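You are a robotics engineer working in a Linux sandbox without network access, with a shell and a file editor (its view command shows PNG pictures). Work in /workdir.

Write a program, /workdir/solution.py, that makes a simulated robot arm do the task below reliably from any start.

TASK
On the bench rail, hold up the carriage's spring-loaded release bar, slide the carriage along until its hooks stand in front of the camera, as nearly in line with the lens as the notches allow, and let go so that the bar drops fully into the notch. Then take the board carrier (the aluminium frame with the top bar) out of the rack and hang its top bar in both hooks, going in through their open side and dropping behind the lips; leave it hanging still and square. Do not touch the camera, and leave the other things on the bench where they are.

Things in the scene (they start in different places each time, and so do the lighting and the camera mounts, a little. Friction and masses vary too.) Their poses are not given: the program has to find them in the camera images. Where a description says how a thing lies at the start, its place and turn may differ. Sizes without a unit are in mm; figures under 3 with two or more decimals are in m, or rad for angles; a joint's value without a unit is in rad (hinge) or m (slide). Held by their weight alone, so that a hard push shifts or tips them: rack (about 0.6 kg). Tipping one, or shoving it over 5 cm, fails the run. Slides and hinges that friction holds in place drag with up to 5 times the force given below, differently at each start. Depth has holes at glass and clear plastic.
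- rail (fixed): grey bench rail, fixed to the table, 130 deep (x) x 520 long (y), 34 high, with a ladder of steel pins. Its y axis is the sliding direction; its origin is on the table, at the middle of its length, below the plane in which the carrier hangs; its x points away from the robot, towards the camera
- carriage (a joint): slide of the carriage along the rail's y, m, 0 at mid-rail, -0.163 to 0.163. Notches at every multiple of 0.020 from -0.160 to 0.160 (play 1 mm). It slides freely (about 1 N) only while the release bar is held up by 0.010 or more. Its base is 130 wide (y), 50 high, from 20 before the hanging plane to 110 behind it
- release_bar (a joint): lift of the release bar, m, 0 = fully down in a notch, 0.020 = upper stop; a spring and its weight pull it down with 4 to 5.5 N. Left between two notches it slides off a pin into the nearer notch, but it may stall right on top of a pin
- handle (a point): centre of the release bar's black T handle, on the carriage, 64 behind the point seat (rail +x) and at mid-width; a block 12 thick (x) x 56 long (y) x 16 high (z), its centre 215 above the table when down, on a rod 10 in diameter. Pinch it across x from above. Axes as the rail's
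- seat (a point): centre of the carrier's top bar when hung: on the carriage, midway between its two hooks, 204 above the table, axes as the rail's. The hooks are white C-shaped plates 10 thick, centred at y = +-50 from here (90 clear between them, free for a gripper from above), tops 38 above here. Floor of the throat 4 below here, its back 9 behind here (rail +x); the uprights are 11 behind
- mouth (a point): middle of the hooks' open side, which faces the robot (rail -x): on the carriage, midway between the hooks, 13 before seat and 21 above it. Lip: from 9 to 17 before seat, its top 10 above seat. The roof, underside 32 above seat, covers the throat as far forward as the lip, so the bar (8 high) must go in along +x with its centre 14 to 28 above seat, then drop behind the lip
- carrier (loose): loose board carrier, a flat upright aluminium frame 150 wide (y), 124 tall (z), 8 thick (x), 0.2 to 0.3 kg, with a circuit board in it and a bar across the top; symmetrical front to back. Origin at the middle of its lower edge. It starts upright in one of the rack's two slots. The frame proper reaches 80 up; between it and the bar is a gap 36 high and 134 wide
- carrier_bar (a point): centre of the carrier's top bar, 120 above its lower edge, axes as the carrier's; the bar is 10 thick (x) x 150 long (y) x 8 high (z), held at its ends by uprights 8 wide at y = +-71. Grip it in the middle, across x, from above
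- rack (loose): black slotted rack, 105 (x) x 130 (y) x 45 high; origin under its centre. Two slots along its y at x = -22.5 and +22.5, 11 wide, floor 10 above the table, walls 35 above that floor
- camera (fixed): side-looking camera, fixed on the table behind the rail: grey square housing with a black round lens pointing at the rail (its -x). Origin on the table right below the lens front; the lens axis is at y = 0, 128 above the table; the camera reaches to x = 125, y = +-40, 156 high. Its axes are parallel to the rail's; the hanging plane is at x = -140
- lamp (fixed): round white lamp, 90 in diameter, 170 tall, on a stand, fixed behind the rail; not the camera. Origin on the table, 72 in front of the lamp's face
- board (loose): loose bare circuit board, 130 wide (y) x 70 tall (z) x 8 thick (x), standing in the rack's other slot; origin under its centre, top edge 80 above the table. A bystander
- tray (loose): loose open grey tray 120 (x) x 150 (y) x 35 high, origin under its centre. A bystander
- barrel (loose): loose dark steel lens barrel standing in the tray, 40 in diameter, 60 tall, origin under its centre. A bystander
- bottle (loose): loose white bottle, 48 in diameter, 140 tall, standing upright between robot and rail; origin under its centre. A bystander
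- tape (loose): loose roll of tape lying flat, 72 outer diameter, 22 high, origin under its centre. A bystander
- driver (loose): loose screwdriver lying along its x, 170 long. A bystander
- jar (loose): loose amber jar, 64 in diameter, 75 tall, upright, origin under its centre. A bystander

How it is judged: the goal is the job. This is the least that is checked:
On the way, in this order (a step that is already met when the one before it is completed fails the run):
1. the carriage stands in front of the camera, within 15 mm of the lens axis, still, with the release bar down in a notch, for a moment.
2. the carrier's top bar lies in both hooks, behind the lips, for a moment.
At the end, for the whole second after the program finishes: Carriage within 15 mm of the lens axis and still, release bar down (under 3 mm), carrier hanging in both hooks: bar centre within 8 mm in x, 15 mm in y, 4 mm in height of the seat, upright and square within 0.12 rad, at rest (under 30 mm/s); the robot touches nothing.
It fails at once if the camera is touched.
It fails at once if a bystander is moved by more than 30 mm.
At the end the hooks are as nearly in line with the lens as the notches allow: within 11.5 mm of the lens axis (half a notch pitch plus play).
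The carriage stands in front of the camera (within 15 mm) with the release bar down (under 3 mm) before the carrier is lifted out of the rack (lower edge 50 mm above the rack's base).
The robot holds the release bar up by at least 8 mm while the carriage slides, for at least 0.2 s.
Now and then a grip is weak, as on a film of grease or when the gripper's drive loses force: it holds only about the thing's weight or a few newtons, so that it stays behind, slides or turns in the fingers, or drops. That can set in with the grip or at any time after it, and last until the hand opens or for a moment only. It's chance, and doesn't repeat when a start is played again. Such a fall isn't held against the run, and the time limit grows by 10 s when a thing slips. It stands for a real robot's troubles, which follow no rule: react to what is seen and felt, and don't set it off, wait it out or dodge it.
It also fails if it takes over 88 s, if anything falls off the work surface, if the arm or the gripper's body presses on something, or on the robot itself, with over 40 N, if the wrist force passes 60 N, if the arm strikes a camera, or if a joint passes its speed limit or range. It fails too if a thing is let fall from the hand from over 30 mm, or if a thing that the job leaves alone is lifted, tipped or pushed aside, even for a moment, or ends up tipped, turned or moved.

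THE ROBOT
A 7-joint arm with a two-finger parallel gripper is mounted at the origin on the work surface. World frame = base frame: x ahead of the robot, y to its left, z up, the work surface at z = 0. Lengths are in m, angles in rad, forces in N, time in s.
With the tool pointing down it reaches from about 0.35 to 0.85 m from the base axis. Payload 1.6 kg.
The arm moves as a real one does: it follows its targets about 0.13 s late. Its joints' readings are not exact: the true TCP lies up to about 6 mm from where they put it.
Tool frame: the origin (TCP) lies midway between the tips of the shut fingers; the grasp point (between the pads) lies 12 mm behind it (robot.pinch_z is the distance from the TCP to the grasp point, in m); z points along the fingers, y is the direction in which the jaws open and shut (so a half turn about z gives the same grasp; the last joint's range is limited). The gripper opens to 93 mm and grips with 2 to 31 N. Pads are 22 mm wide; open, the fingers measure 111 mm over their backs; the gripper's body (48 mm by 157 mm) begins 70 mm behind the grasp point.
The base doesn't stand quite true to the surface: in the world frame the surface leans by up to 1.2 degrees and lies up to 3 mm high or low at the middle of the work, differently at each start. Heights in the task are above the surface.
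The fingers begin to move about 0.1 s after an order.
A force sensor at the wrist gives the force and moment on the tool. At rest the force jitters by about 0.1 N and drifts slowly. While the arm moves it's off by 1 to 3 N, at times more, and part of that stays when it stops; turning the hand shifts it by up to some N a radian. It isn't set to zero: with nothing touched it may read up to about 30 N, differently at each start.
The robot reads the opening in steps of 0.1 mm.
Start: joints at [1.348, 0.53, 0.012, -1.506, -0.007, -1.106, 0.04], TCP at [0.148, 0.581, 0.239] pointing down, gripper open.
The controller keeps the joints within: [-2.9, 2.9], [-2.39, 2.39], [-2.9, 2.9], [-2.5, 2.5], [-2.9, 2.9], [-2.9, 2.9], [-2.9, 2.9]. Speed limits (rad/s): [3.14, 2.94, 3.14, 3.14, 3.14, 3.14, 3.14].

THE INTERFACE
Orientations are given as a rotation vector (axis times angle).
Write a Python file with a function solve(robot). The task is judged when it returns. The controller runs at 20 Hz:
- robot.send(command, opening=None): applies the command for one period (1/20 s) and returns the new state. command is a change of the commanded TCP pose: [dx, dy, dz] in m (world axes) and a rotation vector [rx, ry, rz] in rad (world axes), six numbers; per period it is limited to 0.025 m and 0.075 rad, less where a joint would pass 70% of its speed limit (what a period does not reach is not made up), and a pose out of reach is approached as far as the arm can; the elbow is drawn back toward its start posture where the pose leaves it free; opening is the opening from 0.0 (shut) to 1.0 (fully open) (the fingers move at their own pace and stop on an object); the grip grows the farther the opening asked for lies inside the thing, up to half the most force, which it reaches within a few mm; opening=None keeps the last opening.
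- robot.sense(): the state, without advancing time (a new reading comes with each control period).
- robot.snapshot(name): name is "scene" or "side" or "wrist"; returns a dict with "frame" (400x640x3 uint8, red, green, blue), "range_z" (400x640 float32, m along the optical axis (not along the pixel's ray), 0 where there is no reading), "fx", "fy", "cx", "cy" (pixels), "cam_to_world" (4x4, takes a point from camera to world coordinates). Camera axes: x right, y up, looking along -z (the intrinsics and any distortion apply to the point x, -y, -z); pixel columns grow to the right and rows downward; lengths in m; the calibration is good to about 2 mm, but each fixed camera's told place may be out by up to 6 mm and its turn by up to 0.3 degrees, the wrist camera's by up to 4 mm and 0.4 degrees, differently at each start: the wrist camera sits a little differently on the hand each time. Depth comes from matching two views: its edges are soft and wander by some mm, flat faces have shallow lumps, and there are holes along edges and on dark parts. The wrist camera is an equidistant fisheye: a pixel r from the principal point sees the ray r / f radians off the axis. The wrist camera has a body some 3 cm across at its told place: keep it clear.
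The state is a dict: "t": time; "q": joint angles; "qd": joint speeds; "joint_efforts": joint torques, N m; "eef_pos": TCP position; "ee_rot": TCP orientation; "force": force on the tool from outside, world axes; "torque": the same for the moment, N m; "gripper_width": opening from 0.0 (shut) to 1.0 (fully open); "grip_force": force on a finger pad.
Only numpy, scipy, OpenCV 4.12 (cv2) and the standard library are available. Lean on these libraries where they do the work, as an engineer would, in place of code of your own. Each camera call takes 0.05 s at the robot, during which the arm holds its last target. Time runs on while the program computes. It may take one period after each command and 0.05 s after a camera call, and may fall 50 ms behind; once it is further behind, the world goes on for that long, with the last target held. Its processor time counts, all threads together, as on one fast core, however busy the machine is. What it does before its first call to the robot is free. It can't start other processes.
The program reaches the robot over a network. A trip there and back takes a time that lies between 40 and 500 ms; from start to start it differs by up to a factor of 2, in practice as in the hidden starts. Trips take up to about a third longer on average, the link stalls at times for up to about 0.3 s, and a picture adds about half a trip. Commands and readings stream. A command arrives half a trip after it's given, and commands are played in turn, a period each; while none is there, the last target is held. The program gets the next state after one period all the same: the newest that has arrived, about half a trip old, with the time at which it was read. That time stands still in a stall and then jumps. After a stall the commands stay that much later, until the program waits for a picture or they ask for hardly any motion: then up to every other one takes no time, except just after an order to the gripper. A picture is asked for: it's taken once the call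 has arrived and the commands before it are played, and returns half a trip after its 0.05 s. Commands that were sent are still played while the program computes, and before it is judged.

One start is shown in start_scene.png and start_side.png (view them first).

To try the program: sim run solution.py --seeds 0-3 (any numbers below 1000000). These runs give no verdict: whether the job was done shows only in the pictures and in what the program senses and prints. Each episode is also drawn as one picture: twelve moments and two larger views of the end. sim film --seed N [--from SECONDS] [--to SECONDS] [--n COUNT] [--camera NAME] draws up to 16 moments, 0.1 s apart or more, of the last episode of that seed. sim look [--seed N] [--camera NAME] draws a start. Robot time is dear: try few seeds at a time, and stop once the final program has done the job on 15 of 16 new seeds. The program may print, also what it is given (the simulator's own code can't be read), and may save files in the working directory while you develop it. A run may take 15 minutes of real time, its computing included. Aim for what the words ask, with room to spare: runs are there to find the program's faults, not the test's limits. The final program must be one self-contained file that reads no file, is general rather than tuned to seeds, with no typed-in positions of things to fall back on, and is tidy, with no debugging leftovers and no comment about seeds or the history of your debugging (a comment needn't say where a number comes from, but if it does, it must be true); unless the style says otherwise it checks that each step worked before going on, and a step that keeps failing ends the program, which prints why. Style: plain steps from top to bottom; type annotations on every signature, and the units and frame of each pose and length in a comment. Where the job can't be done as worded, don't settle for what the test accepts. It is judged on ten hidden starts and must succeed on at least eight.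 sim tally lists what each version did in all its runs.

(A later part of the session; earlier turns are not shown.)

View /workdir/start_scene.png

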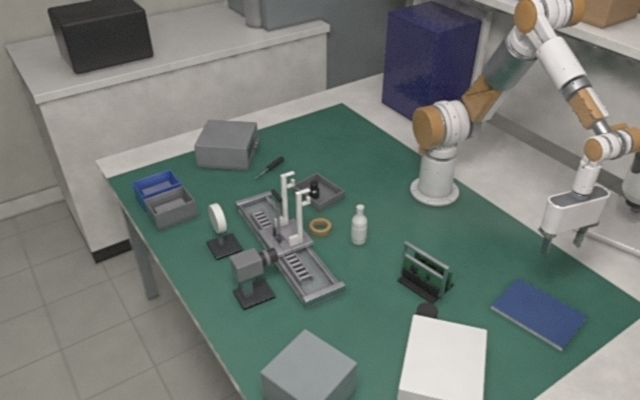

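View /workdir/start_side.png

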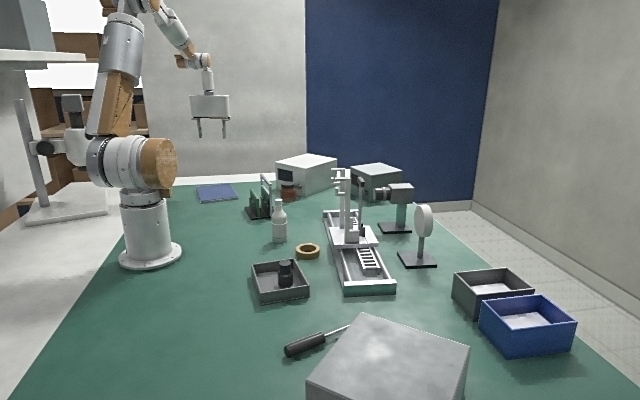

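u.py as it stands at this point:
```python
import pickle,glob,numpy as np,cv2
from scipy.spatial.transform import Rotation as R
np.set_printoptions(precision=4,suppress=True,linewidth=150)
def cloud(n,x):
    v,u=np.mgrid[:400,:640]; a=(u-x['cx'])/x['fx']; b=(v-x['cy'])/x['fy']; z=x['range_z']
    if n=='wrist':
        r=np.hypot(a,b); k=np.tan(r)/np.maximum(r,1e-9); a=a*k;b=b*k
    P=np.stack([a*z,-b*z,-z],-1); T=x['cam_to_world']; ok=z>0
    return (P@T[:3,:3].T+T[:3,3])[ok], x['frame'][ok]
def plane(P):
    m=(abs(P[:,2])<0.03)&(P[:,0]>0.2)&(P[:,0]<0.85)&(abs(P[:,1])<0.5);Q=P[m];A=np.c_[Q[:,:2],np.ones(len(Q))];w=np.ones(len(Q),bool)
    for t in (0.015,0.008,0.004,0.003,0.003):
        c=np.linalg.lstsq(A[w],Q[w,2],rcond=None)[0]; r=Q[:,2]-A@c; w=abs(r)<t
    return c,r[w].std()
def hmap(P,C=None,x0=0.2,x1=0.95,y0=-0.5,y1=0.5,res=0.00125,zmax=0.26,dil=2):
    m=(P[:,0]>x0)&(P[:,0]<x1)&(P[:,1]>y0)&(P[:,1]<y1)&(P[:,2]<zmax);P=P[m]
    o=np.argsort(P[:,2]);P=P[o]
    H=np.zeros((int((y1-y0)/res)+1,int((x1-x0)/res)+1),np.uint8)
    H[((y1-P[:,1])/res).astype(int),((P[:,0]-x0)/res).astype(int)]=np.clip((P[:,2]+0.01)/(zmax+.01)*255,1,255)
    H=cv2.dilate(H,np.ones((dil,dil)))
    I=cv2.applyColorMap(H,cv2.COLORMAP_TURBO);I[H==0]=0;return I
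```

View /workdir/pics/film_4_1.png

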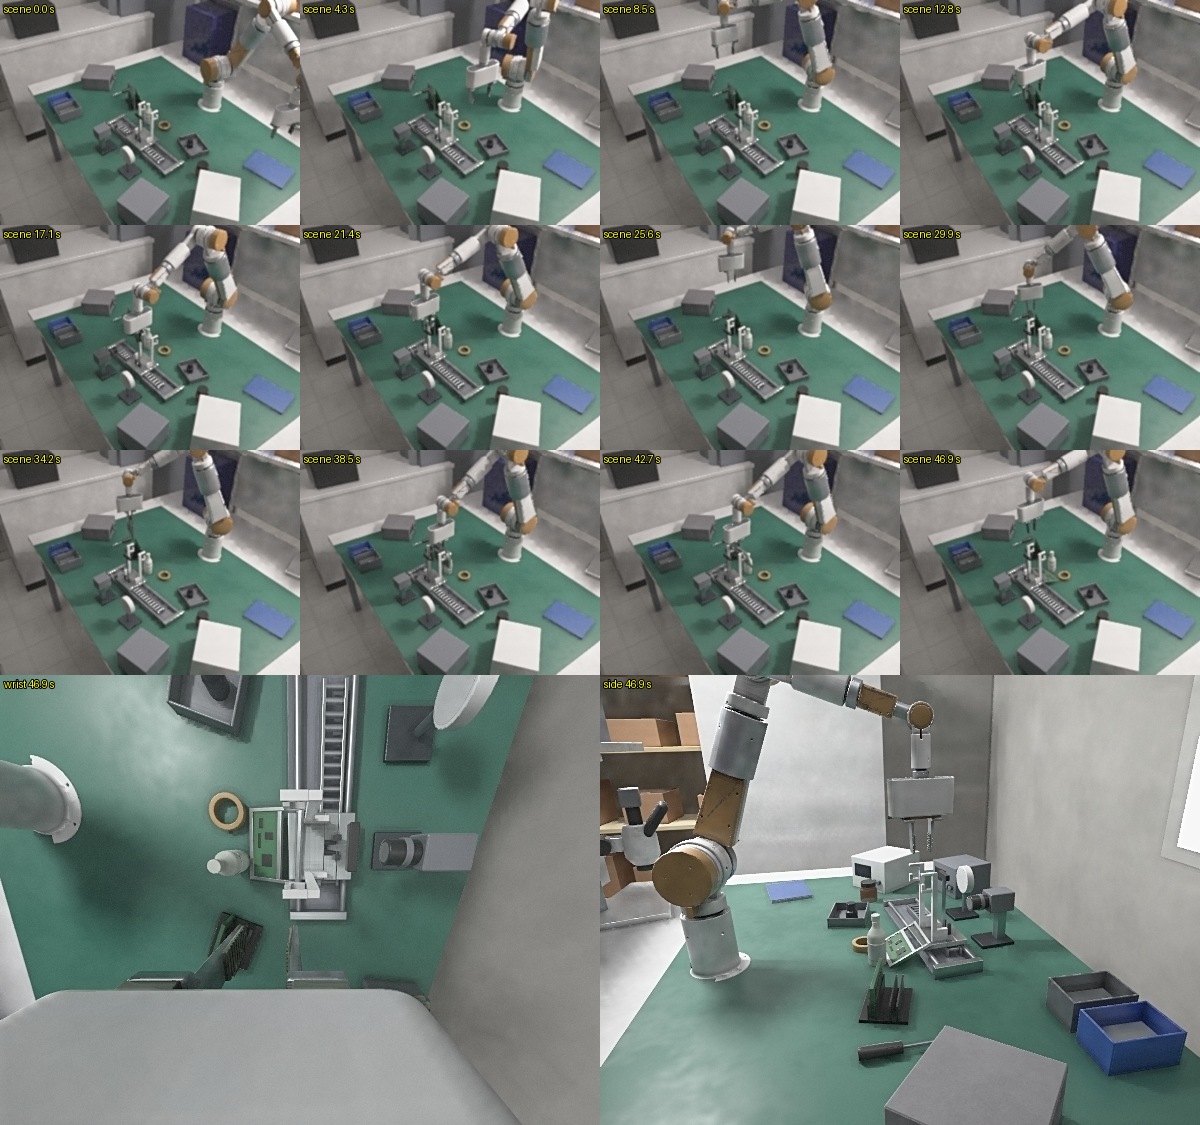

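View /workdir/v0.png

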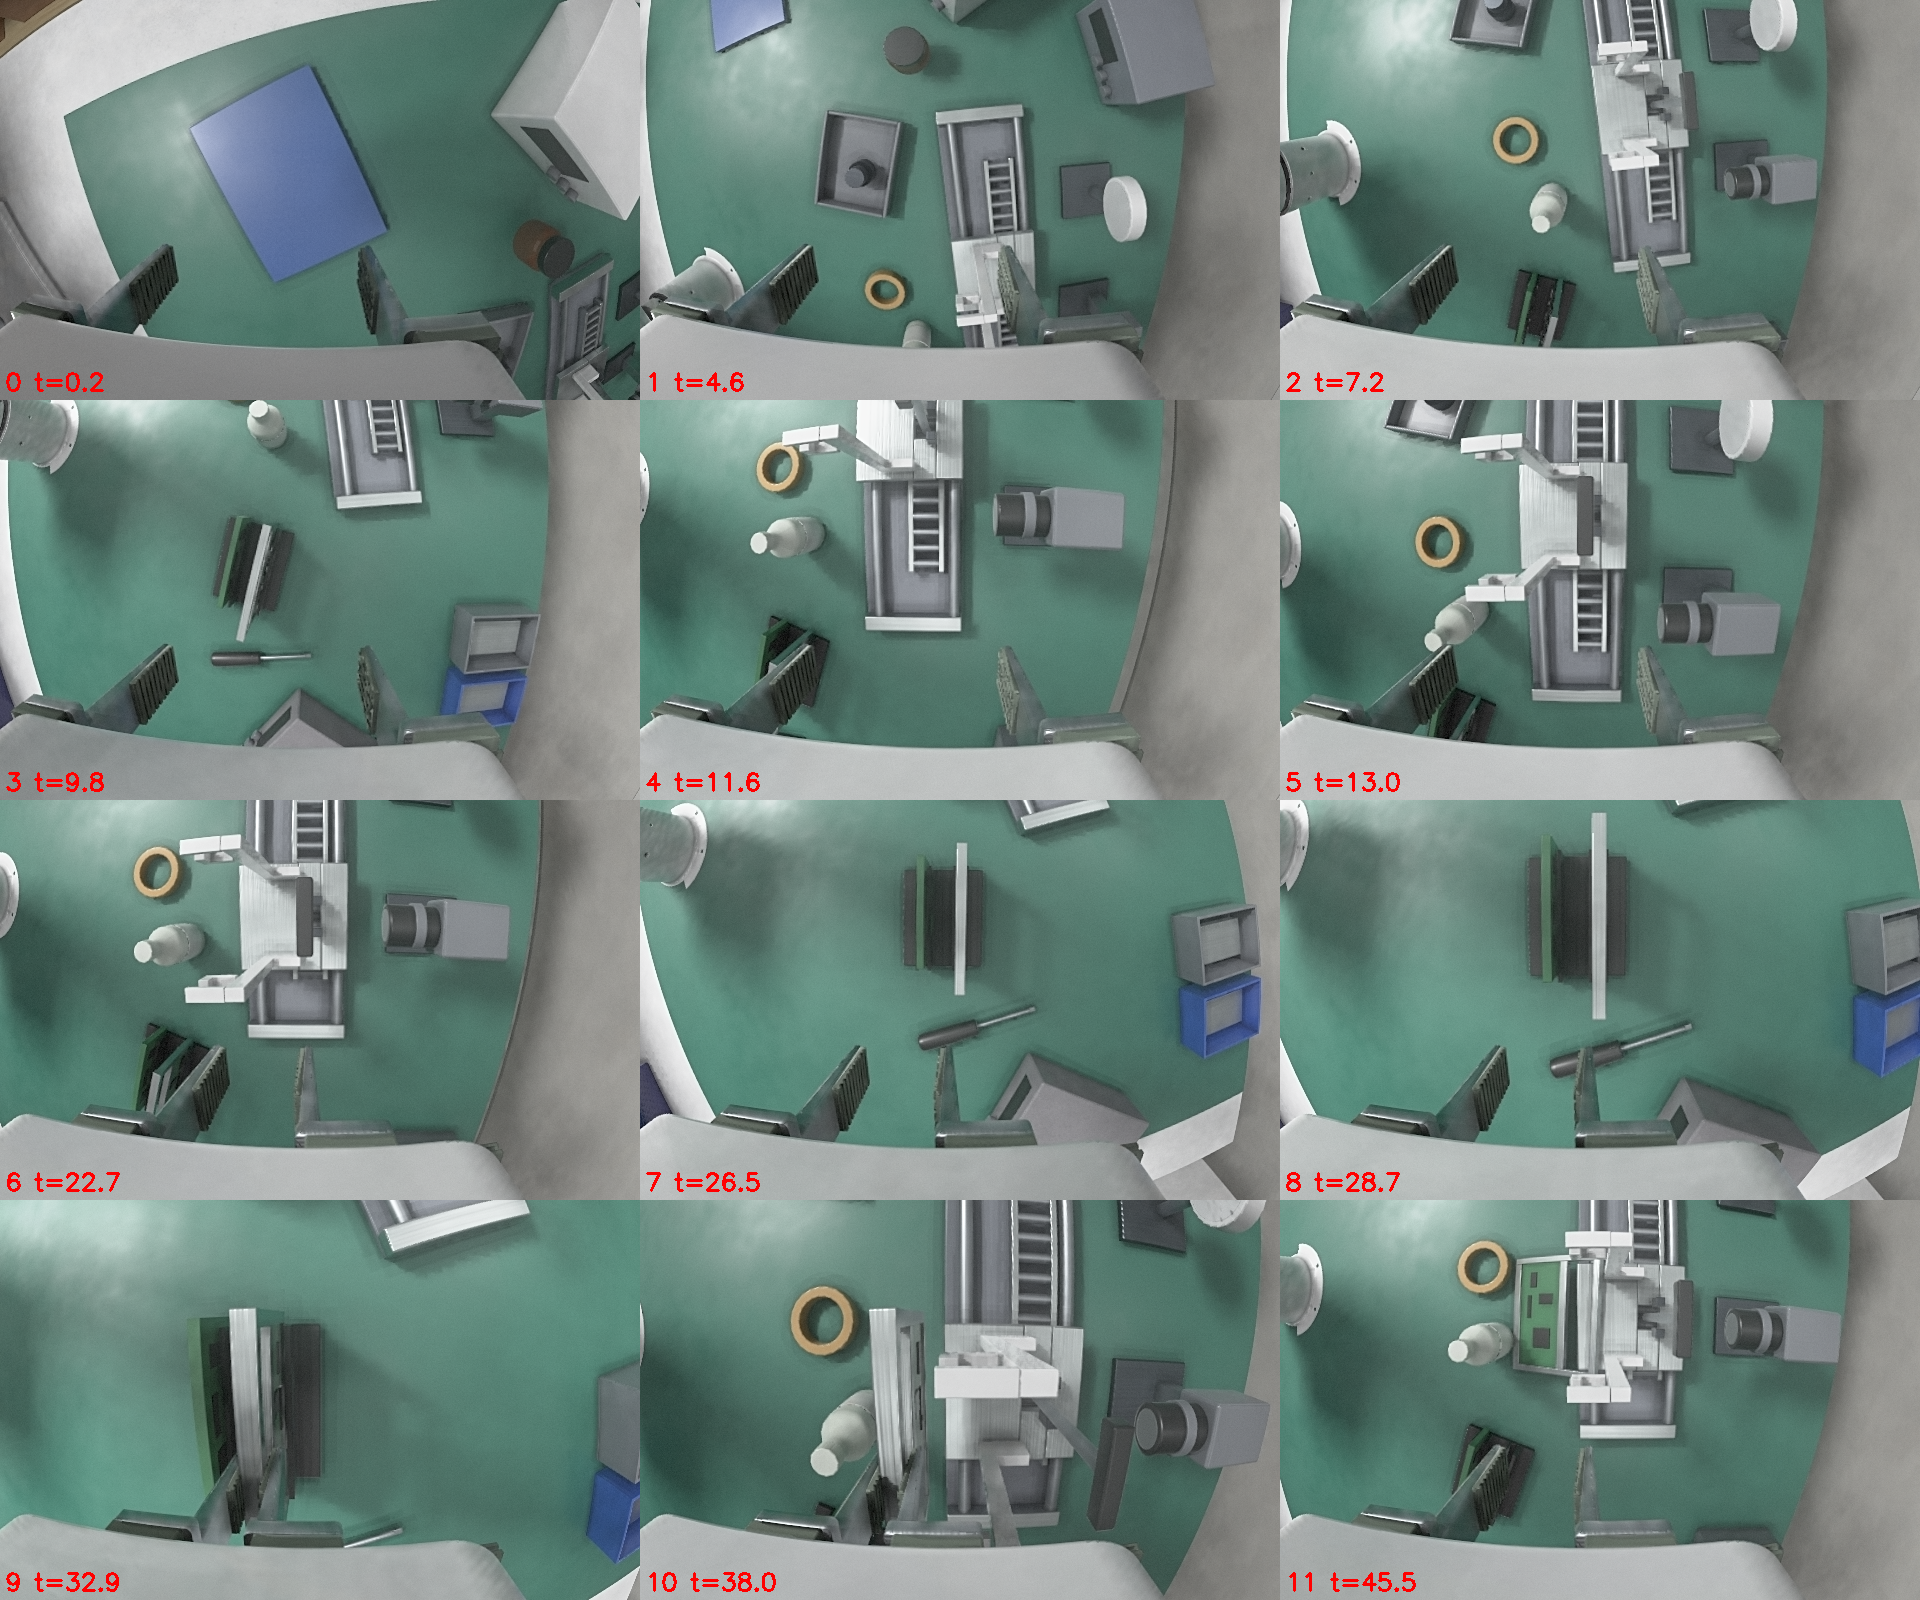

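```bash
cd /workdir; cat > tr.py <<'E'
from u import *
import sys
D=pickle.load(open(sys.argv[1],'rb')); L=D['log']; a,b=map(float,sys.argv[2:4]); k=int(sys.argv[4]) if len(sys.argv)>4 else 1
np.set_printoptions(precision=1,suppress=True,linewidth=200,floatmode='fixed')
cp=L[0][0]['eef_pos'].copy(); f0=None
for i,(s,c,o) in enumerate(L):
    cp=cp+c[:3]
    if a<=s['t']<=b and i%k==0:
        if f0 is None: f0=s['force'];t0=s['torque']
        print('%.2f'%s['t'],s['eef_pos']*1e3,(cp-s['eef_pos'])*1e3,s['force']-f0,(s['torque']-t0)*100,'%.1f %.1f'%(s['gripper_width']*93,s['grip_force']),'%.3f'%abs(s['qd']).max(),o)
E
python3 tr.py data/r_1799215495_4046.pkl 14.5 22 2;  python3 tr.py data/r_1799215495_4046.pkl 30.5 42 2
```

```text
14.56 [611.3  76.0 252.5] [ -0.6   0.1 -13.4] [0.0 0.0 0.0] [0.0 0.0 0.0] 36.0 0.0 0.033 None
14.66 [611.8  76.2 251.1] [ -1.3  -0.1 -20.7] [ 0.2 -0.2  0.3] [ 0.3 -0.5 -0.1] 36.0 0.0 0.082 None
14.76 [611.5  76.3 245.9] [ -1.1  -0.1 -25.0] [0.4 0.0 0.1] [ 0.6  0.6 -0.5] 36.0 0.0 0.141 None
14.87 [611.0  76.3 237.1] [ -0.8  -0.1 -25.5] [-0.1 -0.5  0.4] [ 0.3  0.2 -0.2] 36.0 0.0 0.184 None
14.96 [610.6  76.3 228.5] [ -0.6  -0.1 -25.0] [-0.0 -0.8 -0.3] [ 0.8  0.1 -0.3] 36.0 0.0 0.204 None
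15.06 [610.3  76.4 218.9] [ -0.4  -0.1 -21.2] [0.4 0.0 0.0] [-0.0 -0.4 -0.1] 36.0 0.0 0.202 None
15.16 [610.1  76.4 210.0] [ -0.3  -0.2 -15.4] [ 0.1 -0.3 -0.1] [-0.3 -0.2 -0.5] 36.0 0.0 0.185 None
15.26 [609.9  76.4 202.5] [-0.1 -0.2 -8.3] [ 0.2 -0.0 -0.6] [-0.1 -0.1 -0.4] 36.0 0.0 0.143 None
15.36 [609.7  76.4 197.2] [ 0.1 -0.2 -3.1] [ 0.3 -0.6 -0.2] [ 0.0  0.2 -0.7] 36.0 0.0 0.090 None
15.46 [609.8  76.5 194.8] [ 0.0 -0.2 -0.7] [ 0.2 -0.5 -0.0] [ 0.5 -0.0 -0.3] 36.0 0.0 0.031 None
15.53 [609.9  76.5 194.6] [-0.1 -0.2 -0.4] [ 0.2 -0.3 -0.0] [ 0.9 -0.5 -0.5] 36.0 0.0 0.009 None
15.66 [610.1  76.5 194.6] [-0.3 -0.3 -0.4] [ 0.2 -0.4  0.0] [ 0.1 -0.4 -0.4] 36.0 0.0 0.004 None
15.77 [610.1  76.5 194.6] [-0.3 -0.3 -0.4] [ 0.3 -0.3  0.0] [ 0.0 -0.4 -0.7] 36.0 0.0 0.005 0.0
15.86 [610.1  76.5 194.6] [-0.3 -0.3 -0.4] [-0.0 -0.2 -0.0] [-0.4 -0.1 -0.8] 36.0 0.0 0.007 0.0
15.97 [610.0  76.5 194.6] [-0.2 -0.3 -0.4] [ 0.0 -0.2 -0.0] [-0.2  0.2 -0.5] 31.2 0.0 0.005 0.0
16.06 [609.7  76.5 194.6] [ 0.1 -0.2 -0.4] [-1.8 -1.0  0.9] [-2.5 25.4 -5.9] 11.9 15.5 0.035 0.0
16.15 [609.7  76.5 194.6] [ 0.1 -0.2 -0.4] [-0.6 -0.2  1.8] [ 2.3 12.1 -5.2] 11.9 15.5 0.003 0.0
16.26 [609.7  76.4 194.6] [ 0.1 -0.2 -0.1] [-0.9 -0.4  2.3] [ 3.4 14.4 -5.9] 11.9 15.5 0.003 None
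16.35 [609.7  76.5 194.6] [ 0.1 -0.2  2.4] [-1.0 -0.3  3.2] [ 3.8 15.7 -6.7] 11.9 15.5 0.005 None
16.45 [609.7  76.5 194.6] [ 0.2 -0.2  6.5] [-0.7 -0.2  3.9] [ 5.4 13.5 -6.5] 11.9 15.5 0.003 None
16.57 [609.7  76.5 194.7] [ 0.3 -0.3 10.9] [ 0.1 -0.6 -2.3] [ -1.2 -12.9  -6.2] 11.9 15.5 0.019 None
16.66 [609.6  76.4 195.8] [ 0.5 -0.3 13.2] [ 1.9 -0.2 -4.5] [  3.8 -47.8  -6.3] 11.9 15.5 0.083 None
16.76 [609.7  76.5 200.0] [ 0.4 -0.3 10.3] [ 1.2 -0.2 -4.6] [  4.1 -35.7  -6.4] 11.9 15.5 0.107 None
16.86 [609.8  76.5 205.2] [ 0.3 -0.3  5.1] [ 0.9  0.2 -5.0] [  8.3 -21.7  -5.5] 11.9 15.5 0.087 None
16.96 [609.9  76.5 209.0] [ 0.2 -0.3  1.3] [ 0.5 -0.5 -4.5] [  1.7 -10.9  -5.4] 11.9 15.5 0.048 None
17.06 [609.9  76.5 210.3] [ 0.2 -0.3  0.0] [ 0.1 -0.8 -4.5] [ -3.6 -10.4  -5.9] 11.9 15.5 0.010 None
17.13 [609.9  76.5 210.4] [ 0.2 -0.3 -0.1] [ 0.1 -0.8 -4.8] [ -5.8 -12.7  -6.0] 11.9 15.5 0.004 None
17.25 [609.9  76.5 210.5] [ 0.2 -0.5 -0.2] [ 0.2 -0.7 -5.0] [-6.2 -8.2 -6.6] 11.9 15.5 0.005 None
17.36 [609.9  76.5 210.5] [ 0.3 -1.7 -0.2] [-0.1 -0.8 -4.7] [-6.9 -3.0 -6.6] 11.9 15.5 0.004 None
17.46 [610.0  76.5 210.6] [ 0.6 -4.1 -0.3] [-0.5 -0.9 -4.8] [-7.3  1.9 -7.5] 11.9 15.5 0.004 None
17.55 [610.0  76.5 210.6] [ 1.0 -7.6 -0.3] [-0.9  0.3 -5.0] [ 10.9   8.3 -10.2] 11.9 15.5 0.016 None
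17.66 [610.0  76.2 210.5] [  1.4 -11.9  -0.3] [-1.9  2.8 -5.2] [ 46.3  21.1 -13.1] 11.9 15.5 0.027 None
17.75 [610.2  74.2 210.4] [  1.8 -15.4  -0.2] [-1.7  2.7 -4.6] [ 44.7  25.4 -15.4] 11.9 15.5 0.054 None
17.86 [610.7  70.2 210.3] [  2.1 -17.8  -0.1] [-1.5  3.0 -4.6] [ 45.5  29.4 -16.4] 11.9 15.5 0.073 None
17.97 [611.4  64.5 210.3] [  2.2 -19.0  -0.2] [-1.8  2.8 -5.0] [ 45.0  29.3 -12.8] 11.9 15.5 0.089 None
18.06 [612.0  58.8 210.3] [  2.3 -20.7  -0.2] [-1.8  2.9 -4.9] [46.7 33.2 -9.9] 11.9 15.5 0.098 None
18.15 [612.8  52.7 210.3] [  2.5 -22.3  -0.2] [-2.1  2.6 -5.0] [48.4 34.1 -8.3] 11.9 15.5 0.109 None
18.26 [613.6  45.0 210.3] [  2.4 -22.4  -0.3] [-1.8  2.7 -4.7] [49.0 34.8 -8.4] 11.9 15.5 0.120 None
18.36 [614.5  37.5 210.3] [  2.4 -22.6  -0.3] [-2.4  2.6 -4.9] [50.1 35.1 -8.0] 11.9 15.5 0.124 None
18.46 [615.4  29.8 210.2] [  2.4 -22.3  -0.3] [-2.5  2.2 -4.6] [50.0 34.6 -6.5] 11.9 15.5 0.128 None
18.55 [616.2  22.6 210.2] [  2.3 -22.1  -0.3] [-2.5  2.6 -4.5] [50.4 33.1 -6.7] 11.9 15.5 0.128 None
18.67 [617.3  13.7 210.2] [  2.0 -19.5  -0.3] [-1.9  2.1 -5.0] [50.3 31.0 -6.6] 11.9 15.5 0.121 None
18.76 [618.1   7.0 210.1] [  1.8 -18.3  -0.3] [-1.9  2.2 -4.6] [50.0 30.2 -6.2] 11.9 15.5 0.112 None
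18.85 [618.8   0.7 210.1] [  1.6 -16.5  -0.3] [-1.4  2.8 -4.6] [50.5 27.4 -6.3] 11.9 15.5 0.105 None
18.95 [619.5  -5.6 210.1] [  1.3 -13.8  -0.3] [-1.4  2.3 -5.2] [48.8 24.6 -6.4] 11.9 15.5 0.097 None
19.06 [620.2 -11.5 210.1] [  0.9 -10.4  -0.3] [-1.7  2.2 -5.2] [48.8 21.7 -6.2] 11.9 15.5 0.075 None
19.15 [620.7 -15.6 210.1] [ 0.5 -7.4 -0.3] [-1.4  1.8 -5.4] [48.8 18.7 -6.0] 11.9 15.5 0.065 None
19.27 [621.1 -19.6 210.0] [ 0.1 -3.6 -0.3] [-1.0  1.9 -5.0] [48.1 13.9 -5.8] 11.9 15.5 0.044 None
19.36 [621.4 -21.7 210.1] [-0.2 -1.5 -0.3] [-0.8  2.3 -5.1] [48.3 10.8 -5.5] 11.9 15.5 0.028 None
19.47 [621.5 -23.0 210.1] [-0.3 -0.2 -0.3] [-0.6  1.9 -4.9] [49.4  5.4 -5.0] 11.9 15.5 0.010 None
19.56 [621.5 -23.2 210.1] [-0.4  0.0 -1.5] [-0.3  2.2 -5.0] [50.7  1.4 -5.4] 11.9 15.5 0.004 None
19.66 [621.5 -23.2 210.1] [-0.4  0.0 -4.4] [-0.4  1.8 -4.9] [45.4 -0.1 -6.3] 11.9 15.5 0.006 None
19.74 [621.5 -23.2 210.1] [-0.5  0.0 -8.3] [-0.7  1.6 -4.8] [43.2  5.1 -7.2] 11.9 15.5 0.007 None
19.85 [621.6 -23.2 209.3] [ -0.6   0.0 -11.1] [-2.1  1.7 -4.6] [43.6 31.6 -7.0] 11.9 15.5 0.047 None
19.96 [621.5 -23.2 205.8] [-0.6  0.0 -9.8] [-1.7  1.6 -4.2] [35.5 23.0 -7.2] 11.9 15.5 0.082 None
20.06 [621.4 -23.2 201.8] [-0.5  0.0 -6.0] [-1.9  1.3 -4.1] [27.5 15.5 -6.8] 11.9 15.5 0.081 None
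20.16 [621.3 -23.2 198.2] [-0.4  0.0 -2.5] [-0.9  1.1 -4.0] [20.5  6.8 -7.9] 11.9 15.5 0.059 None
20.26 [621.3 -23.2 196.3] [-0.4  0.0 -0.6] [-0.6  0.4 -4.2] [13.8  1.5 -7.9] 11.9 15.5 0.020 None
20.34 [621.3 -23.2 196.0] [-0.4 -0.0 -0.3] [-0.6  0.5 -4.1] [14.7  3.7 -7.7] 11.9 15.5 0.009 0.3870967741935484
20.47 [621.3 -23.2 195.9] [-0.4  0.0 -0.2] [-0.6  0.5 -4.1] [19.6  2.2 -7.4] 11.9 15.5 0.005 0.3870967741935484
20.56 [621.3 -23.2 195.9] [-0.4  0.0 -0.1] [-0.5  0.3 -4.4] [18.9  0.2 -7.3] 11.9 15.5 0.004 0.3870967741935484
20.66 [621.4 -23.5 196.1] [-0.5  0.4 -0.4] [ 0.1 -0.7  0.2] [-0.5 -1.4 -0.1] 25.9 0.0 0.003 0.3870967741935484
20.76 [621.4 -23.6 196.3] [-0.5  0.4 -0.5] [ 0.0 -0.5  0.3] [0.1 0.0 0.0] 34.8 0.0 0.003 0.3870967741935484
20.87 [621.4 -23.6 196.3] [-0.4  0.4  3.8] [ 0.2 -0.7  0.2] [ 0.1 -0.4 -0.3] 35.8 0.0 0.004 None
20.96 [621.4 -23.6 196.3] [-0.1  0.4 15.9] [ 0.1 -0.4 -0.1] [ 0.3 -0.3 -0.5] 36.0 0.0 0.003 None
21.06 [620.9 -23.6 196.7] [ 0.7  0.3 32.5] [-0.0 -0.6 -0.1] [ 0.4 -0.5 -0.2] 36.0 0.0 0.076 None
21.16 [620.0 -23.2 201.4] [ 2.0 -0.1 45.8] [ 0.3 -0.2 -1.1] [ 0.8 -0.1 -0.9] 36.0 0.0 0.204 None
21.25 [620.6 -22.7 212.7] [ 1.6 -0.7 49.5] [-0.1 -0.6 -1.2] [ 0.5  0.0 -0.4] 36.0 0.0 0.317 None
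21.36 [621.8 -22.5 231.6] [ 0.6 -0.9 39.0] [ 0.1 -0.4 -0.4] [-0.3 -0.0 -0.3] 36.0 0.0 0.378 None
21.46 [622.6 -22.7 249.6] [-0.3 -1.8 22.5] [-0.2 -0.1  0.6] [ 0.7 -0.2 -0.1] 36.0 0.0 0.345 None
21.54 [623.2 -22.7 262.1] [-1.9 -9.8 13.3] [ 0.0 -0.2  0.4] [ 0.3  0.3 -0.5] 36.0 0.0 0.265 None
21.66 [623.4 -23.0 271.4] [ -4.0 -23.9   9.7] [ 0.1 -0.0  0.6] [ 1.0 -0.2 -0.7] 36.0 0.0 0.099 None
21.76 [622.2 -25.3 272.8] [ -5.1 -38.8  15.2] [0.2 0.3 0.1] [ 4.4 -0.1 -0.6] 36.0 0.0 0.099 None
21.85 [620.8 -32.6 274.7] [ -5.7 -47.7  19.7] [ 0.3 -0.1  0.1] [ 3.8  0.1 -0.0] 36.0 0.0 0.187 None
21.93 [619.5 -43.9 279.3] [ -6.0 -48.0  19.8] [ 0.5  0.4 -0.7] [ 2.9 -0.7  0.5] 36.0 0.0 0.246 None
30.59 [ 445.3 -283.6  135.4] [ -0.6   0.1 -23.9] [0.0 0.0 0.0] [0.0 0.0 0.0] 36.0 0.0 0.197 None
30.68 [ 445.0 -283.4  127.4] [ -0.3  -0.1 -21.1] [-0.2  0.4 -0.1] [-0.1 -0.5  0.3] 36.0 0.0 0.202 None
30.78 [ 444.7 -283.2  117.5] [ -0.0  -0.3 -13.0] [-1.1  0.1  0.2] [-0.1 -0.1  0.7] 36.0 0.0 0.179 None
30.88 [ 444.5 -283.1  110.3] [ 0.2 -0.4 -5.8] [-0.5  0.2  0.0] [ 0.1 -0.0  0.5] 36.0 0.0 0.132 None
30.99 [ 444.4 -283.1  105.8] [ 0.2 -0.4 -1.3] [-0.1 -0.3 -0.4] [-0.3 -0.4 -0.1] 36.0 0.0 0.058 None
31.07 [ 444.6 -283.2  104.8] [ 0.1 -0.4 -0.3] [-0.3  0.3 -0.4] [-0.8  0.1  0.7] 36.0 0.0 0.023 None
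31.18 [ 444.8 -283.3  104.7] [-0.2 -0.2 -0.2] [-0.4  0.4 -0.3] [-0.8 -0.4  0.3] 36.0 0.0 0.003 None
31.28 [ 444.9 -283.3  104.7] [-0.3 -0.2 -0.2] [-0.5 -0.0 -0.2] [-0.6  0.2  0.1] 36.0 0.0 0.005 None
31.38 [ 444.9 -283.2  104.7] [-0.2 -0.3 -0.2] [-0.5  0.1 -0.3] [-0.1  0.1  0.5] 36.0 0.0 0.003 0.0
31.48 [ 444.9 -283.2  104.7] [-0.2 -0.3 -0.2] [-0.5  0.5 -0.0] [-0.4 -0.5  0.4] 36.0 0.0 0.004 0.0
31.58 [ 444.9 -283.2  104.7] [-0.2 -0.4 -0.2] [-0.5  0.1 -0.2] [-0.7 -0.3  0.6] 31.2 0.0 0.004 0.0
31.68 [ 444.8 -283.2  104.7] [-0.2 -0.3 -0.2] [-1.1  0.3  0.1] [ 2.8 15.5  0.6] 9.2 1.4 0.035 0.0
31.78 [ 444.9 -283.2  104.7] [-0.2 -0.3 -0.2] [-0.5  0.7  0.1] [2.0 0.6 1.1] 9.1 15.5 0.005 0.0
31.88 [ 444.8 -283.2  104.7] [-0.2 -0.3  0.2] [-0.7  0.3 -0.1] [ 3.4 -0.3  1.1] 9.1 15.5 0.004 None
31.98 [ 444.9 -283.2  104.7] [-0.2 -0.3  2.9] [-0.5  0.7  0.2] [ 5.3 -0.3  0.8] 9.1 15.5 0.003 None
32.08 [ 444.8 -283.2  104.7] [-0.1 -0.4  7.3] [-0.4  0.4 -1.4] [ 2.8 -0.9  0.4] 9.1 15.5 0.004 None
32.18 [ 444.4 -283.0  105.2] [ 0.4 -0.5 11.2] [-0.5  0.2 -2.6] [-1.7 -1.3  0.5] 9.1 15.5 0.054 None
32.29 [ 443.6 -282.5  108.1] [ 1.3 -1.0 11.1] [-0.3  0.1 -2.5] [-0.6 -4.2  0.8] 9.1 15.5 0.085 None
32.38 [ 444.1 -282.8  112.1] [ 0.8 -0.7  7.4] [-0.3  0.9 -2.6] [-0.9  0.4  1.0] 9.1 15.5 0.102 None
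32.48 [ 445.0 -283.4  117.3] [-0.1 -0.2  2.2] [-0.8  0.3 -2.4] [-1.0  0.3  0.6] 9.1 15.5 0.064 None
32.59 [ 445.3 -283.5  119.8] [-0.4 -0.1 -0.3] [-0.7  0.1 -2.6] [-0.7 -0.4  0.4] 9.1 15.5 0.021 None
32.94 [ 444.9 -283.4  119.9] [ 0.0 -0.2 -0.4] [-0.4  0.5 -2.2] [0.0 0.3 0.5] 9.1 15.5 0.003 None
33.06 [ 444.9 -283.5  119.8] [-0.0 -0.1 -0.3] [-0.5  0.0 -2.3] [-0.7 -0.2  0.6] 9.1 15.5 0.004 None
33.17 [ 444.9 -283.4  119.7] [-0.0 -0.1  2.4] [-0.6  0.1 -2.2] [-0.3 -0.1  0.8] 9.1 15.5 0.005 None
33.26 [ 444.9 -283.5  119.7] [ 0.1 -0.1 10.3] [-0.6  0.1 -2.5] [-1.1 -0.7  0.6] 9.1 15.5 0.003 None
33.36 [ 444.6 -283.3  120.0] [ 0.7 -0.4 22.5] [-0.7  0.2 -2.5] [-1.1 -0.9  0.4] 9.1 15.5 0.057 None
33.47 [ 444.3 -283.0  124.1] [ 1.3 -0.8 34.5] [-0.3  0.5 -3.0] [ 0.4 -0.2  0.7] 9.1 15.5 0.166 None
33.57 [ 444.6 -283.2  133.9] [ 1.2 -0.6 43.3] [-1.1  0.9 -3.1] [-0.9  0.2  0.0] 9.1 15.5 0.269 None
33.65 [ 445.3 -283.4  145.8] [ 0.9 -0.4 51.1] [-0.2  0.8 -2.4] [-1.7 -0.4 -0.1] 9.1 15.5 0.341 None
33.76 [ 445.9 -283.6  164.4] [ 0.6 -0.3 51.9] [-0.5  0.3 -3.4] [-0.3 -0.3 -0.1] 9.1 15.5 0.415 None
33.86 [ 446.3 -283.9  183.4] [ 0.6 -0.2 50.4] [-0.1  0.7 -2.4] [-0.6  0.6  0.5] 9.1 15.5 0.447 None
33.96 [ 446.6 -284.2  203.1] [ 0.5  0.1 45.1] [-0.3 -0.5 -2.7] [-1.7  0.4 -0.0] 9.1 15.5 0.453 None
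34.07 [ 447.2 -284.2  223.6] [ 0.1  0.1 34.9] [-0.4 -0.5 -2.1] [-0.4  0.6 -0.0] 9.1 15.5 0.401 None
34.15 [ 447.7 -284.0  237.0] [-0.3 -0.1 26.8] [-0.5  0.2 -2.4] [-0.5  0.1  0.5] 9.1 15.5 0.358 None
34.26 [ 448.0 -283.8  251.4] [-0.5  0.2 13.1] [-0.8  0.0 -1.5] [0.1 0.3 0.0] 9.1 15.5 0.270 None
34.36 [ 448.2 -283.8  260.4] [0.4 5.0 4.0] [-0.5 -0.2 -1.6] [0.3 0.3 0.4] 9.1 15.5 0.162 None
34.46 [ 448.0 -283.8  264.2] [ 2.7 14.3  0.2] [-0.5 -0.0 -1.9] [-1.7  0.7  0.5] 9.1 15.5 0.057 None
34.56 [ 447.9 -282.8  264.5] [ 5.7 26.8 -0.1] [-0.5 -0.4 -2.1] [-6.4  0.5  0.6] 9.1 15.5 0.036 None
34.66 [ 448.8 -277.6  264.2] [ 8.7 38.6  0.1] [-0.3 -0.4 -2.3] [-6.1  2.2  0.5] 9.1 15.5 0.116 None
34.77 [ 451.3 -265.9  264.0] [10.8 47.1  0.2] [-0.8 -0.9 -2.6] [-5.1  0.1  0.4] 9.1 15.5 0.199 None
34.86 [ 454.5 -252.4  264.3] [12.6 55.9 -0.3] [-0.3 -1.0 -2.8] [-3.8  1.0  0.3] 9.1 15.5 0.258 None
34.97 [ 459.1 -232.8  264.6] [13.4 60.1 -0.6] [-0.3 -0.5 -1.8] [-3.5  0.7  0.8] 9.1 15.5 0.309 None
35.06 [ 463.4 -213.7  264.6] [14.5 65.3 -0.8] [ 0.3 -0.0 -2.9] [-2.6 -0.8  0.8] 9.1 15.5 0.344 None
35.16 [ 468.5 -191.1  264.6] [14.8 66.5 -0.9] [-0.3 -1.0 -2.4] [-2.8 -0.3  1.0] 9.1 15.5 0.369 None
35.26 [ 473.9 -167.3  264.6] [14.5 65.0 -0.9] [ 0.1 -0.1 -2.8] [-1.0 -0.9  1.4] 9.1 15.5 0.385 None
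35.36 [ 479.3 -143.1  264.5] [13.7 61.0 -1.0] [ 0.1  1.4 -3.0] [-0.7 -1.1  1.9] 9.1 15.5 0.385 None
35.46 [ 484.5 -119.6  264.4] [12.3 54.6 -1.0] [ 0.7  1.6 -1.6] [ 1.3 -1.5  1.9] 9.1 15.5 0.362 None
35.55 [489.0 -99.3 264.3] [10.8 47.8 -0.9] [ 0.7  0.8 -2.6] [ 1.5 -1.6  1.6] 9.1 15.5 0.340 None
35.66 [493.8 -77.9 264.2] [ 8.2 35.6 -0.8] [ 0.5  1.0 -2.3] [ 3.2 -2.8  1.1] 9.1 15.5 0.293 None
35.76 [496.9 -61.6 264.0] [ 6.1 24.1 -0.6] [ 0.5  1.4 -2.4] [ 3.4 -1.1  1.7] 9.1 15.5 0.240 None
35.86 [499.8 -49.4 263.8] [ 3.5 12.5 -1.2] [ 0.4  1.7 -2.4] [ 3.9 -2.1  1.8] 9.1 15.5 0.182 None
35.96 [502.0 -41.4 263.6] [ 2.9  4.7 -6.5] [ 0.4  1.4 -1.5] [ 5.0 -3.6  1.7] 9.1 15.5 0.116 None
36.06 [503.1 -37.3 263.3] [  4.7   1.0 -16.3] [ 0.6  1.5 -2.3] [ 4.6 -4.0  1.3] 9.1 15.5 0.061 None
36.15 [503.9 -36.9 262.1] [  7.5   1.1 -28.0] [-0.1  1.2 -2.4] [-0.3  1.4  1.9] 9.1 15.5 0.095 None
36.25 [506.7 -37.2 257.0] [  8.6   1.9 -36.5] [-0.0  1.1 -1.8] [-1.6 -1.7  1.5] 9.1 15.5 0.186 None
36.35 [509.2 -36.6 246.3] [  9.4   1.8 -37.5] [ 0.6  0.6 -2.0] [-0.2 -1.4  1.3] 9.1 15.5 0.254 None
36.47 [512.8 -35.7 230.1] [  8.2   1.2 -29.4] [ 0.0  0.6 -2.0] [-0.2 -1.5  2.4] 9.1 15.5 0.281 None
36.56 [515.9 -35.1 217.7] [  5.9   0.7 -19.8] [ 0.3  1.5 -2.9] [-0.8 -3.1  2.2] 9.1 15.5 0.251 None
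36.66 [518.7 -34.6 206.7] [ 3.0  0.2 -8.7] [ 0.1  0.9 -2.5] [-0.7 -3.1  2.4] 9.1 15.5 0.184 None
36.75 [520.5 -34.3 200.3] [ 1.3 -0.2 -2.3] [ 0.6  1.1 -2.6] [-0.5 -3.6  2.2] 9.1 15.5 0.094 None
36.86 [521.4 -34.2 198.0] [ 0.3 -0.2 -0.1] [ 0.5  0.9 -2.8] [-0.7 -3.2  2.4] 9.1 15.5 0.037 None
36.96 [521.4 -34.2 198.1] [ 0.3 -0.2 -0.1] [ 0.4  1.2 -2.0] [-0.4 -2.3  1.7] 9.1 15.5 0.034 None
37.06 [521.2 -34.2 198.2] [ 0.5 -0.2 -0.2] [ 0.1  0.9 -2.2] [-0.6 -0.9  1.9] 9.1 15.5 0.032 None
37.16 [521.5 -34.2 198.5] [ 0.3 -0.2 -0.6] [ 0.1  1.1 -2.1] [-0.1 -1.7  1.4] 9.1 15.5 0.027 None
37.26 [521.8 -34.2 198.8] [-0.1 -0.2 -0.8] [ 0.1  1.2 -2.3] [-0.6 -1.8  2.2] 9.1 15.5 0.028 None
37.36 [521.9 -34.2 198.6] [-0.1 -0.2 -0.6] [ 0.2  1.1 -2.2] [-1.0 -1.3  1.3] 9.1 15.5 0.026 None
37.45 [521.9 -34.2 198.3] [-0.2 -0.3 -0.4] [ 0.4  1.0 -2.4] [-0.8 -2.3  1.2] 9.1 15.5 0.028 None
37.55 [521.9 -34.2 198.2] [-0.2 -0.2 -0.2] [ 0.4  1.1 -2.3] [-0.6 -1.4  1.7] 9.1 15.5 0.026 None
37.64 [522.0 -34.2 198.2] [-0.3 -0.2 -0.2] [ 0.7  1.1 -2.5] [-1.2 -2.4  1.9] 9.1 15.5 0.023 None
38.02 [521.9 -34.2 198.2] [-0.2 -0.2  0.1] [ 0.4  0.9 -2.4] [-0.8 -1.9  1.3] 9.1 15.5 0.007 None
38.12 [521.9 -34.2 198.2] [-0.1 -0.1  2.2] [ 0.4  0.9 -2.2] [-0.7 -1.7  1.5] 9.1 15.5 0.003 None
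38.22 [521.9 -34.1 198.2] [-0.1  0.2  5.9] [ 0.3  1.1 -2.5] [-1.1 -2.0  1.0] 9.1 15.5 0.009 None
38.30 [521.8 -34.1 198.5] [ 0.1  0.6 10.3] [ 0.4  1.1 -2.5] [-1.1 -2.6  1.5] 9.1 15.5 0.032 None
38.41 [521.6 -33.9 200.3] [ 0.3  0.7 13.2] [ 0.6  1.1 -2.6] [-1.6 -1.5  1.6] 9.1 15.5 0.063 None
38.52 [521.8 -33.4 205.1] [ 0.1  0.5 12.2] [ 0.5  1.2 -2.2] [-0.2 -2.0  1.6] 9.1 15.5 0.096 None
38.62 [522.1 -33.1 209.9] [-0.1  0.4  9.5] [ 0.7  1.3 -2.5] [ 0.4 -2.2  1.9] 9.1 15.5 0.101 None
38.73 [522.3 -32.7 215.0] [-0.3 -0.0  4.6] [ 0.1  1.2 -1.9] [ 1.4 -1.4  2.1] 9.1 15.5 0.085 None
38.82 [522.3 -32.4 218.1] [-0.4 -0.3  1.5] [ 0.5  0.9 -1.8] [ 1.5 -2.1  1.5] 9.1 15.5 0.056 None
38.92 [522.3 -32.3 219.7] [-0.3 -0.3 -0.1] [ 0.5  0.9 -2.3] [ 1.3 -1.4  1.8] 9.1 15.5 0.020 None
39.02 [522.1 -32.5 220.0] [-0.1 -0.2 -0.3] [ 0.4  1.2 -2.3] [ 0.9 -1.2  1.5] 9.1 15.5 0.017 None
39.12 [522.1 -32.7 220.1] [-0.1  0.0 -0.5] [ 0.6  1.1 -2.1] [ 0.3 -1.9  1.1] 9.1 15.5 0.016 None
39.23 [522.1 -32.6 220.2] [-0.1 -0.0 -0.5] [ 0.4  1.3 -2.5] [ 1.7 -1.8  1.7] 9.1 15.5 0.016 None
39.31 [522.1 -32.5 220.0] [-0.1 -0.1 -0.4] [ 0.5  1.3 -2.3] [ 1.2 -1.7  1.9] 9.1 15.5 0.018 None
39.42 [522.1 -32.5 219.9] [-0.1 -0.2 -0.3] [ 0.4  1.1 -2.5] [ 1.6 -1.9  2.2] 9.1 15.5 0.013 None
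39.52 [522.1 -32.5 219.9] [-0.1 -0.2 -0.2] [ 0.5  1.4 -2.4] [ 1.8 -1.5  2.3] 9.1 15.5 0.012 None
39.62 [522.1 -32.4 219.9] [ 0.0 -0.2 -0.2] [ 0.4  1.2 -2.1] [ 1.2 -1.6  1.8] 9.1 15.5 0.013 None
39.72 [522.1 -32.4 219.9] [ 1.3 -0.1 -0.3] [ 0.5  1.1 -2.2] [ 1.5 -1.8  1.9] 9.1 15.5 0.014 None
39.83 [522.1 -32.4 219.9] [ 3.8  0.2 -0.3] [ 0.4  1.1 -2.1] [ 1.3 -1.0  1.6] 9.1 15.5 0.010 None
39.85 [522.1 -32.4 219.9] [ 7.4  0.6 -0.4] [ 0.4  1.3 -2.4] [ 1.0 -1.7  1.6] 9.1 15.5 0.013 None
40.02 [524.1 -32.2 220.0] [ 9.7  0.9 -0.6] [ 0.3  0.8 -2.3] [ 1.0 -0.7  1.9] 9.1 15.5 0.058 None
40.12 [526.0 -32.0 219.8] [12.6  1.3 -0.5] [-0.1  1.3 -2.2] [ 0.5 -1.4  2.0] 9.1 15.5 0.051 None
40.23 [528.5 -31.9 219.8] [14.9  1.7 -0.5] [ 0.2  1.6 -2.6] [1.9 0.5 2.0] 9.1 15.5 0.092 None
40.33 [532.6 -31.8 219.8] [15.5  2.0 -0.7] [ 0.3  1.4 -2.6] [-0.2 -0.5  1.9] 9.1 15.5 0.119 None
40.41 [536.5 -31.0 219.6] [15.5  1.8 -0.6] [ 0.1  0.9 -1.7] [-3.0 11.9  3.0] 9.1 15.5 0.125 None
40.52 [539.6 -30.7 219.2] [14.1  1.6 -0.2] [-8.3  1.3  7.7] [  0.7 169.9  -2.3] 9.1 15.5 0.120 None
40.62 [543.6 -30.5 219.8] [10.1  1.4 -0.8] [-10.2   1.0  11.2] [ -4.5 209.5  -2.6] 9.4 15.5 0.129 None
40.73 [547.9 -30.3 220.4] [ 5.8  1.2 -1.4] [-12.4   0.5  15.8] [ -8.6 243.8  -2.5] 9.8 15.5 0.104 None
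40.83 [550.4 -30.2 220.5] [ 3.3  1.1 -1.5] [-12.2   1.1  16.1] [ -8.2 245.2  -2.0] 10.1 15.5 0.035 None
40.92 [550.7 -30.2 220.5] [ 3.0  1.1 -1.4] [-12.5   0.7  15.5] [-16.4 241.5  -1.6] 10.1 15.5 0.004 None
41.02 [550.7 -30.2 220.5] [ 3.0  1.1 -1.5] [-12.2  -0.3  14.4] [-32.3 239.1  -1.9] 10.1 15.5 0.005 None
41.13 [550.7 -30.2 220.5] [ 3.0  1.1 -1.5] [-12.1   0.0  13.9] [-25.8 235.9  -1.6] 10.1 15.5 0.006 None
41.23 [550.7 -30.2 220.5] [ 3.0  1.1 -1.5] [-12.2   0.0  14.0] [-21.5 237.5  -1.8] 10.1 15.5 0.005 None
41.33 [550.7 -30.2 220.5] [ 3.0  1.2 -1.5] [-12.2   0.1  14.2] [-22.0 237.1  -1.7] 10.1 15.5 0.005 None
41.42 [550.7 -30.2 220.5] [ 3.0  1.1 -1.5] [-12.1   0.1  14.3] [-21.2 238.1  -3.0] 10.1 15.5 0.008 None
41.52 [550.7 -30.2 220.5] [ 3.0  1.1 -1.5] [-12.3   0.3  13.9] [-21.5 237.7  -2.4] 10.1 15.5 0.004 None
41.63 [550.7 -30.2 220.5] [ 3.0  1.1 -1.5] [-11.9   0.2  14.0] [-20.8 237.4  -2.0] 10.1 15.5 0.005 None
41.73 [550.7 -30.2 220.5] [ 3.0  1.1 -1.5] [-12.3   0.2  14.1] [-21.2 237.6  -2.2] 10.1 15.5 0.004 None
41.83 [550.7 -30.2 220.5] [ 3.0  1.1 -1.5] [-12.2   0.2  14.0] [-21.5 238.0  -2.8] 10.1 15.5 0.005 None
41.92 [550.7 -30.2 220.5] [ 3.0  1.1 -1.5] [-12.3   0.0  14.2] [-21.4 237.5  -2.4] 10.1 15.5 0.005 None
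```

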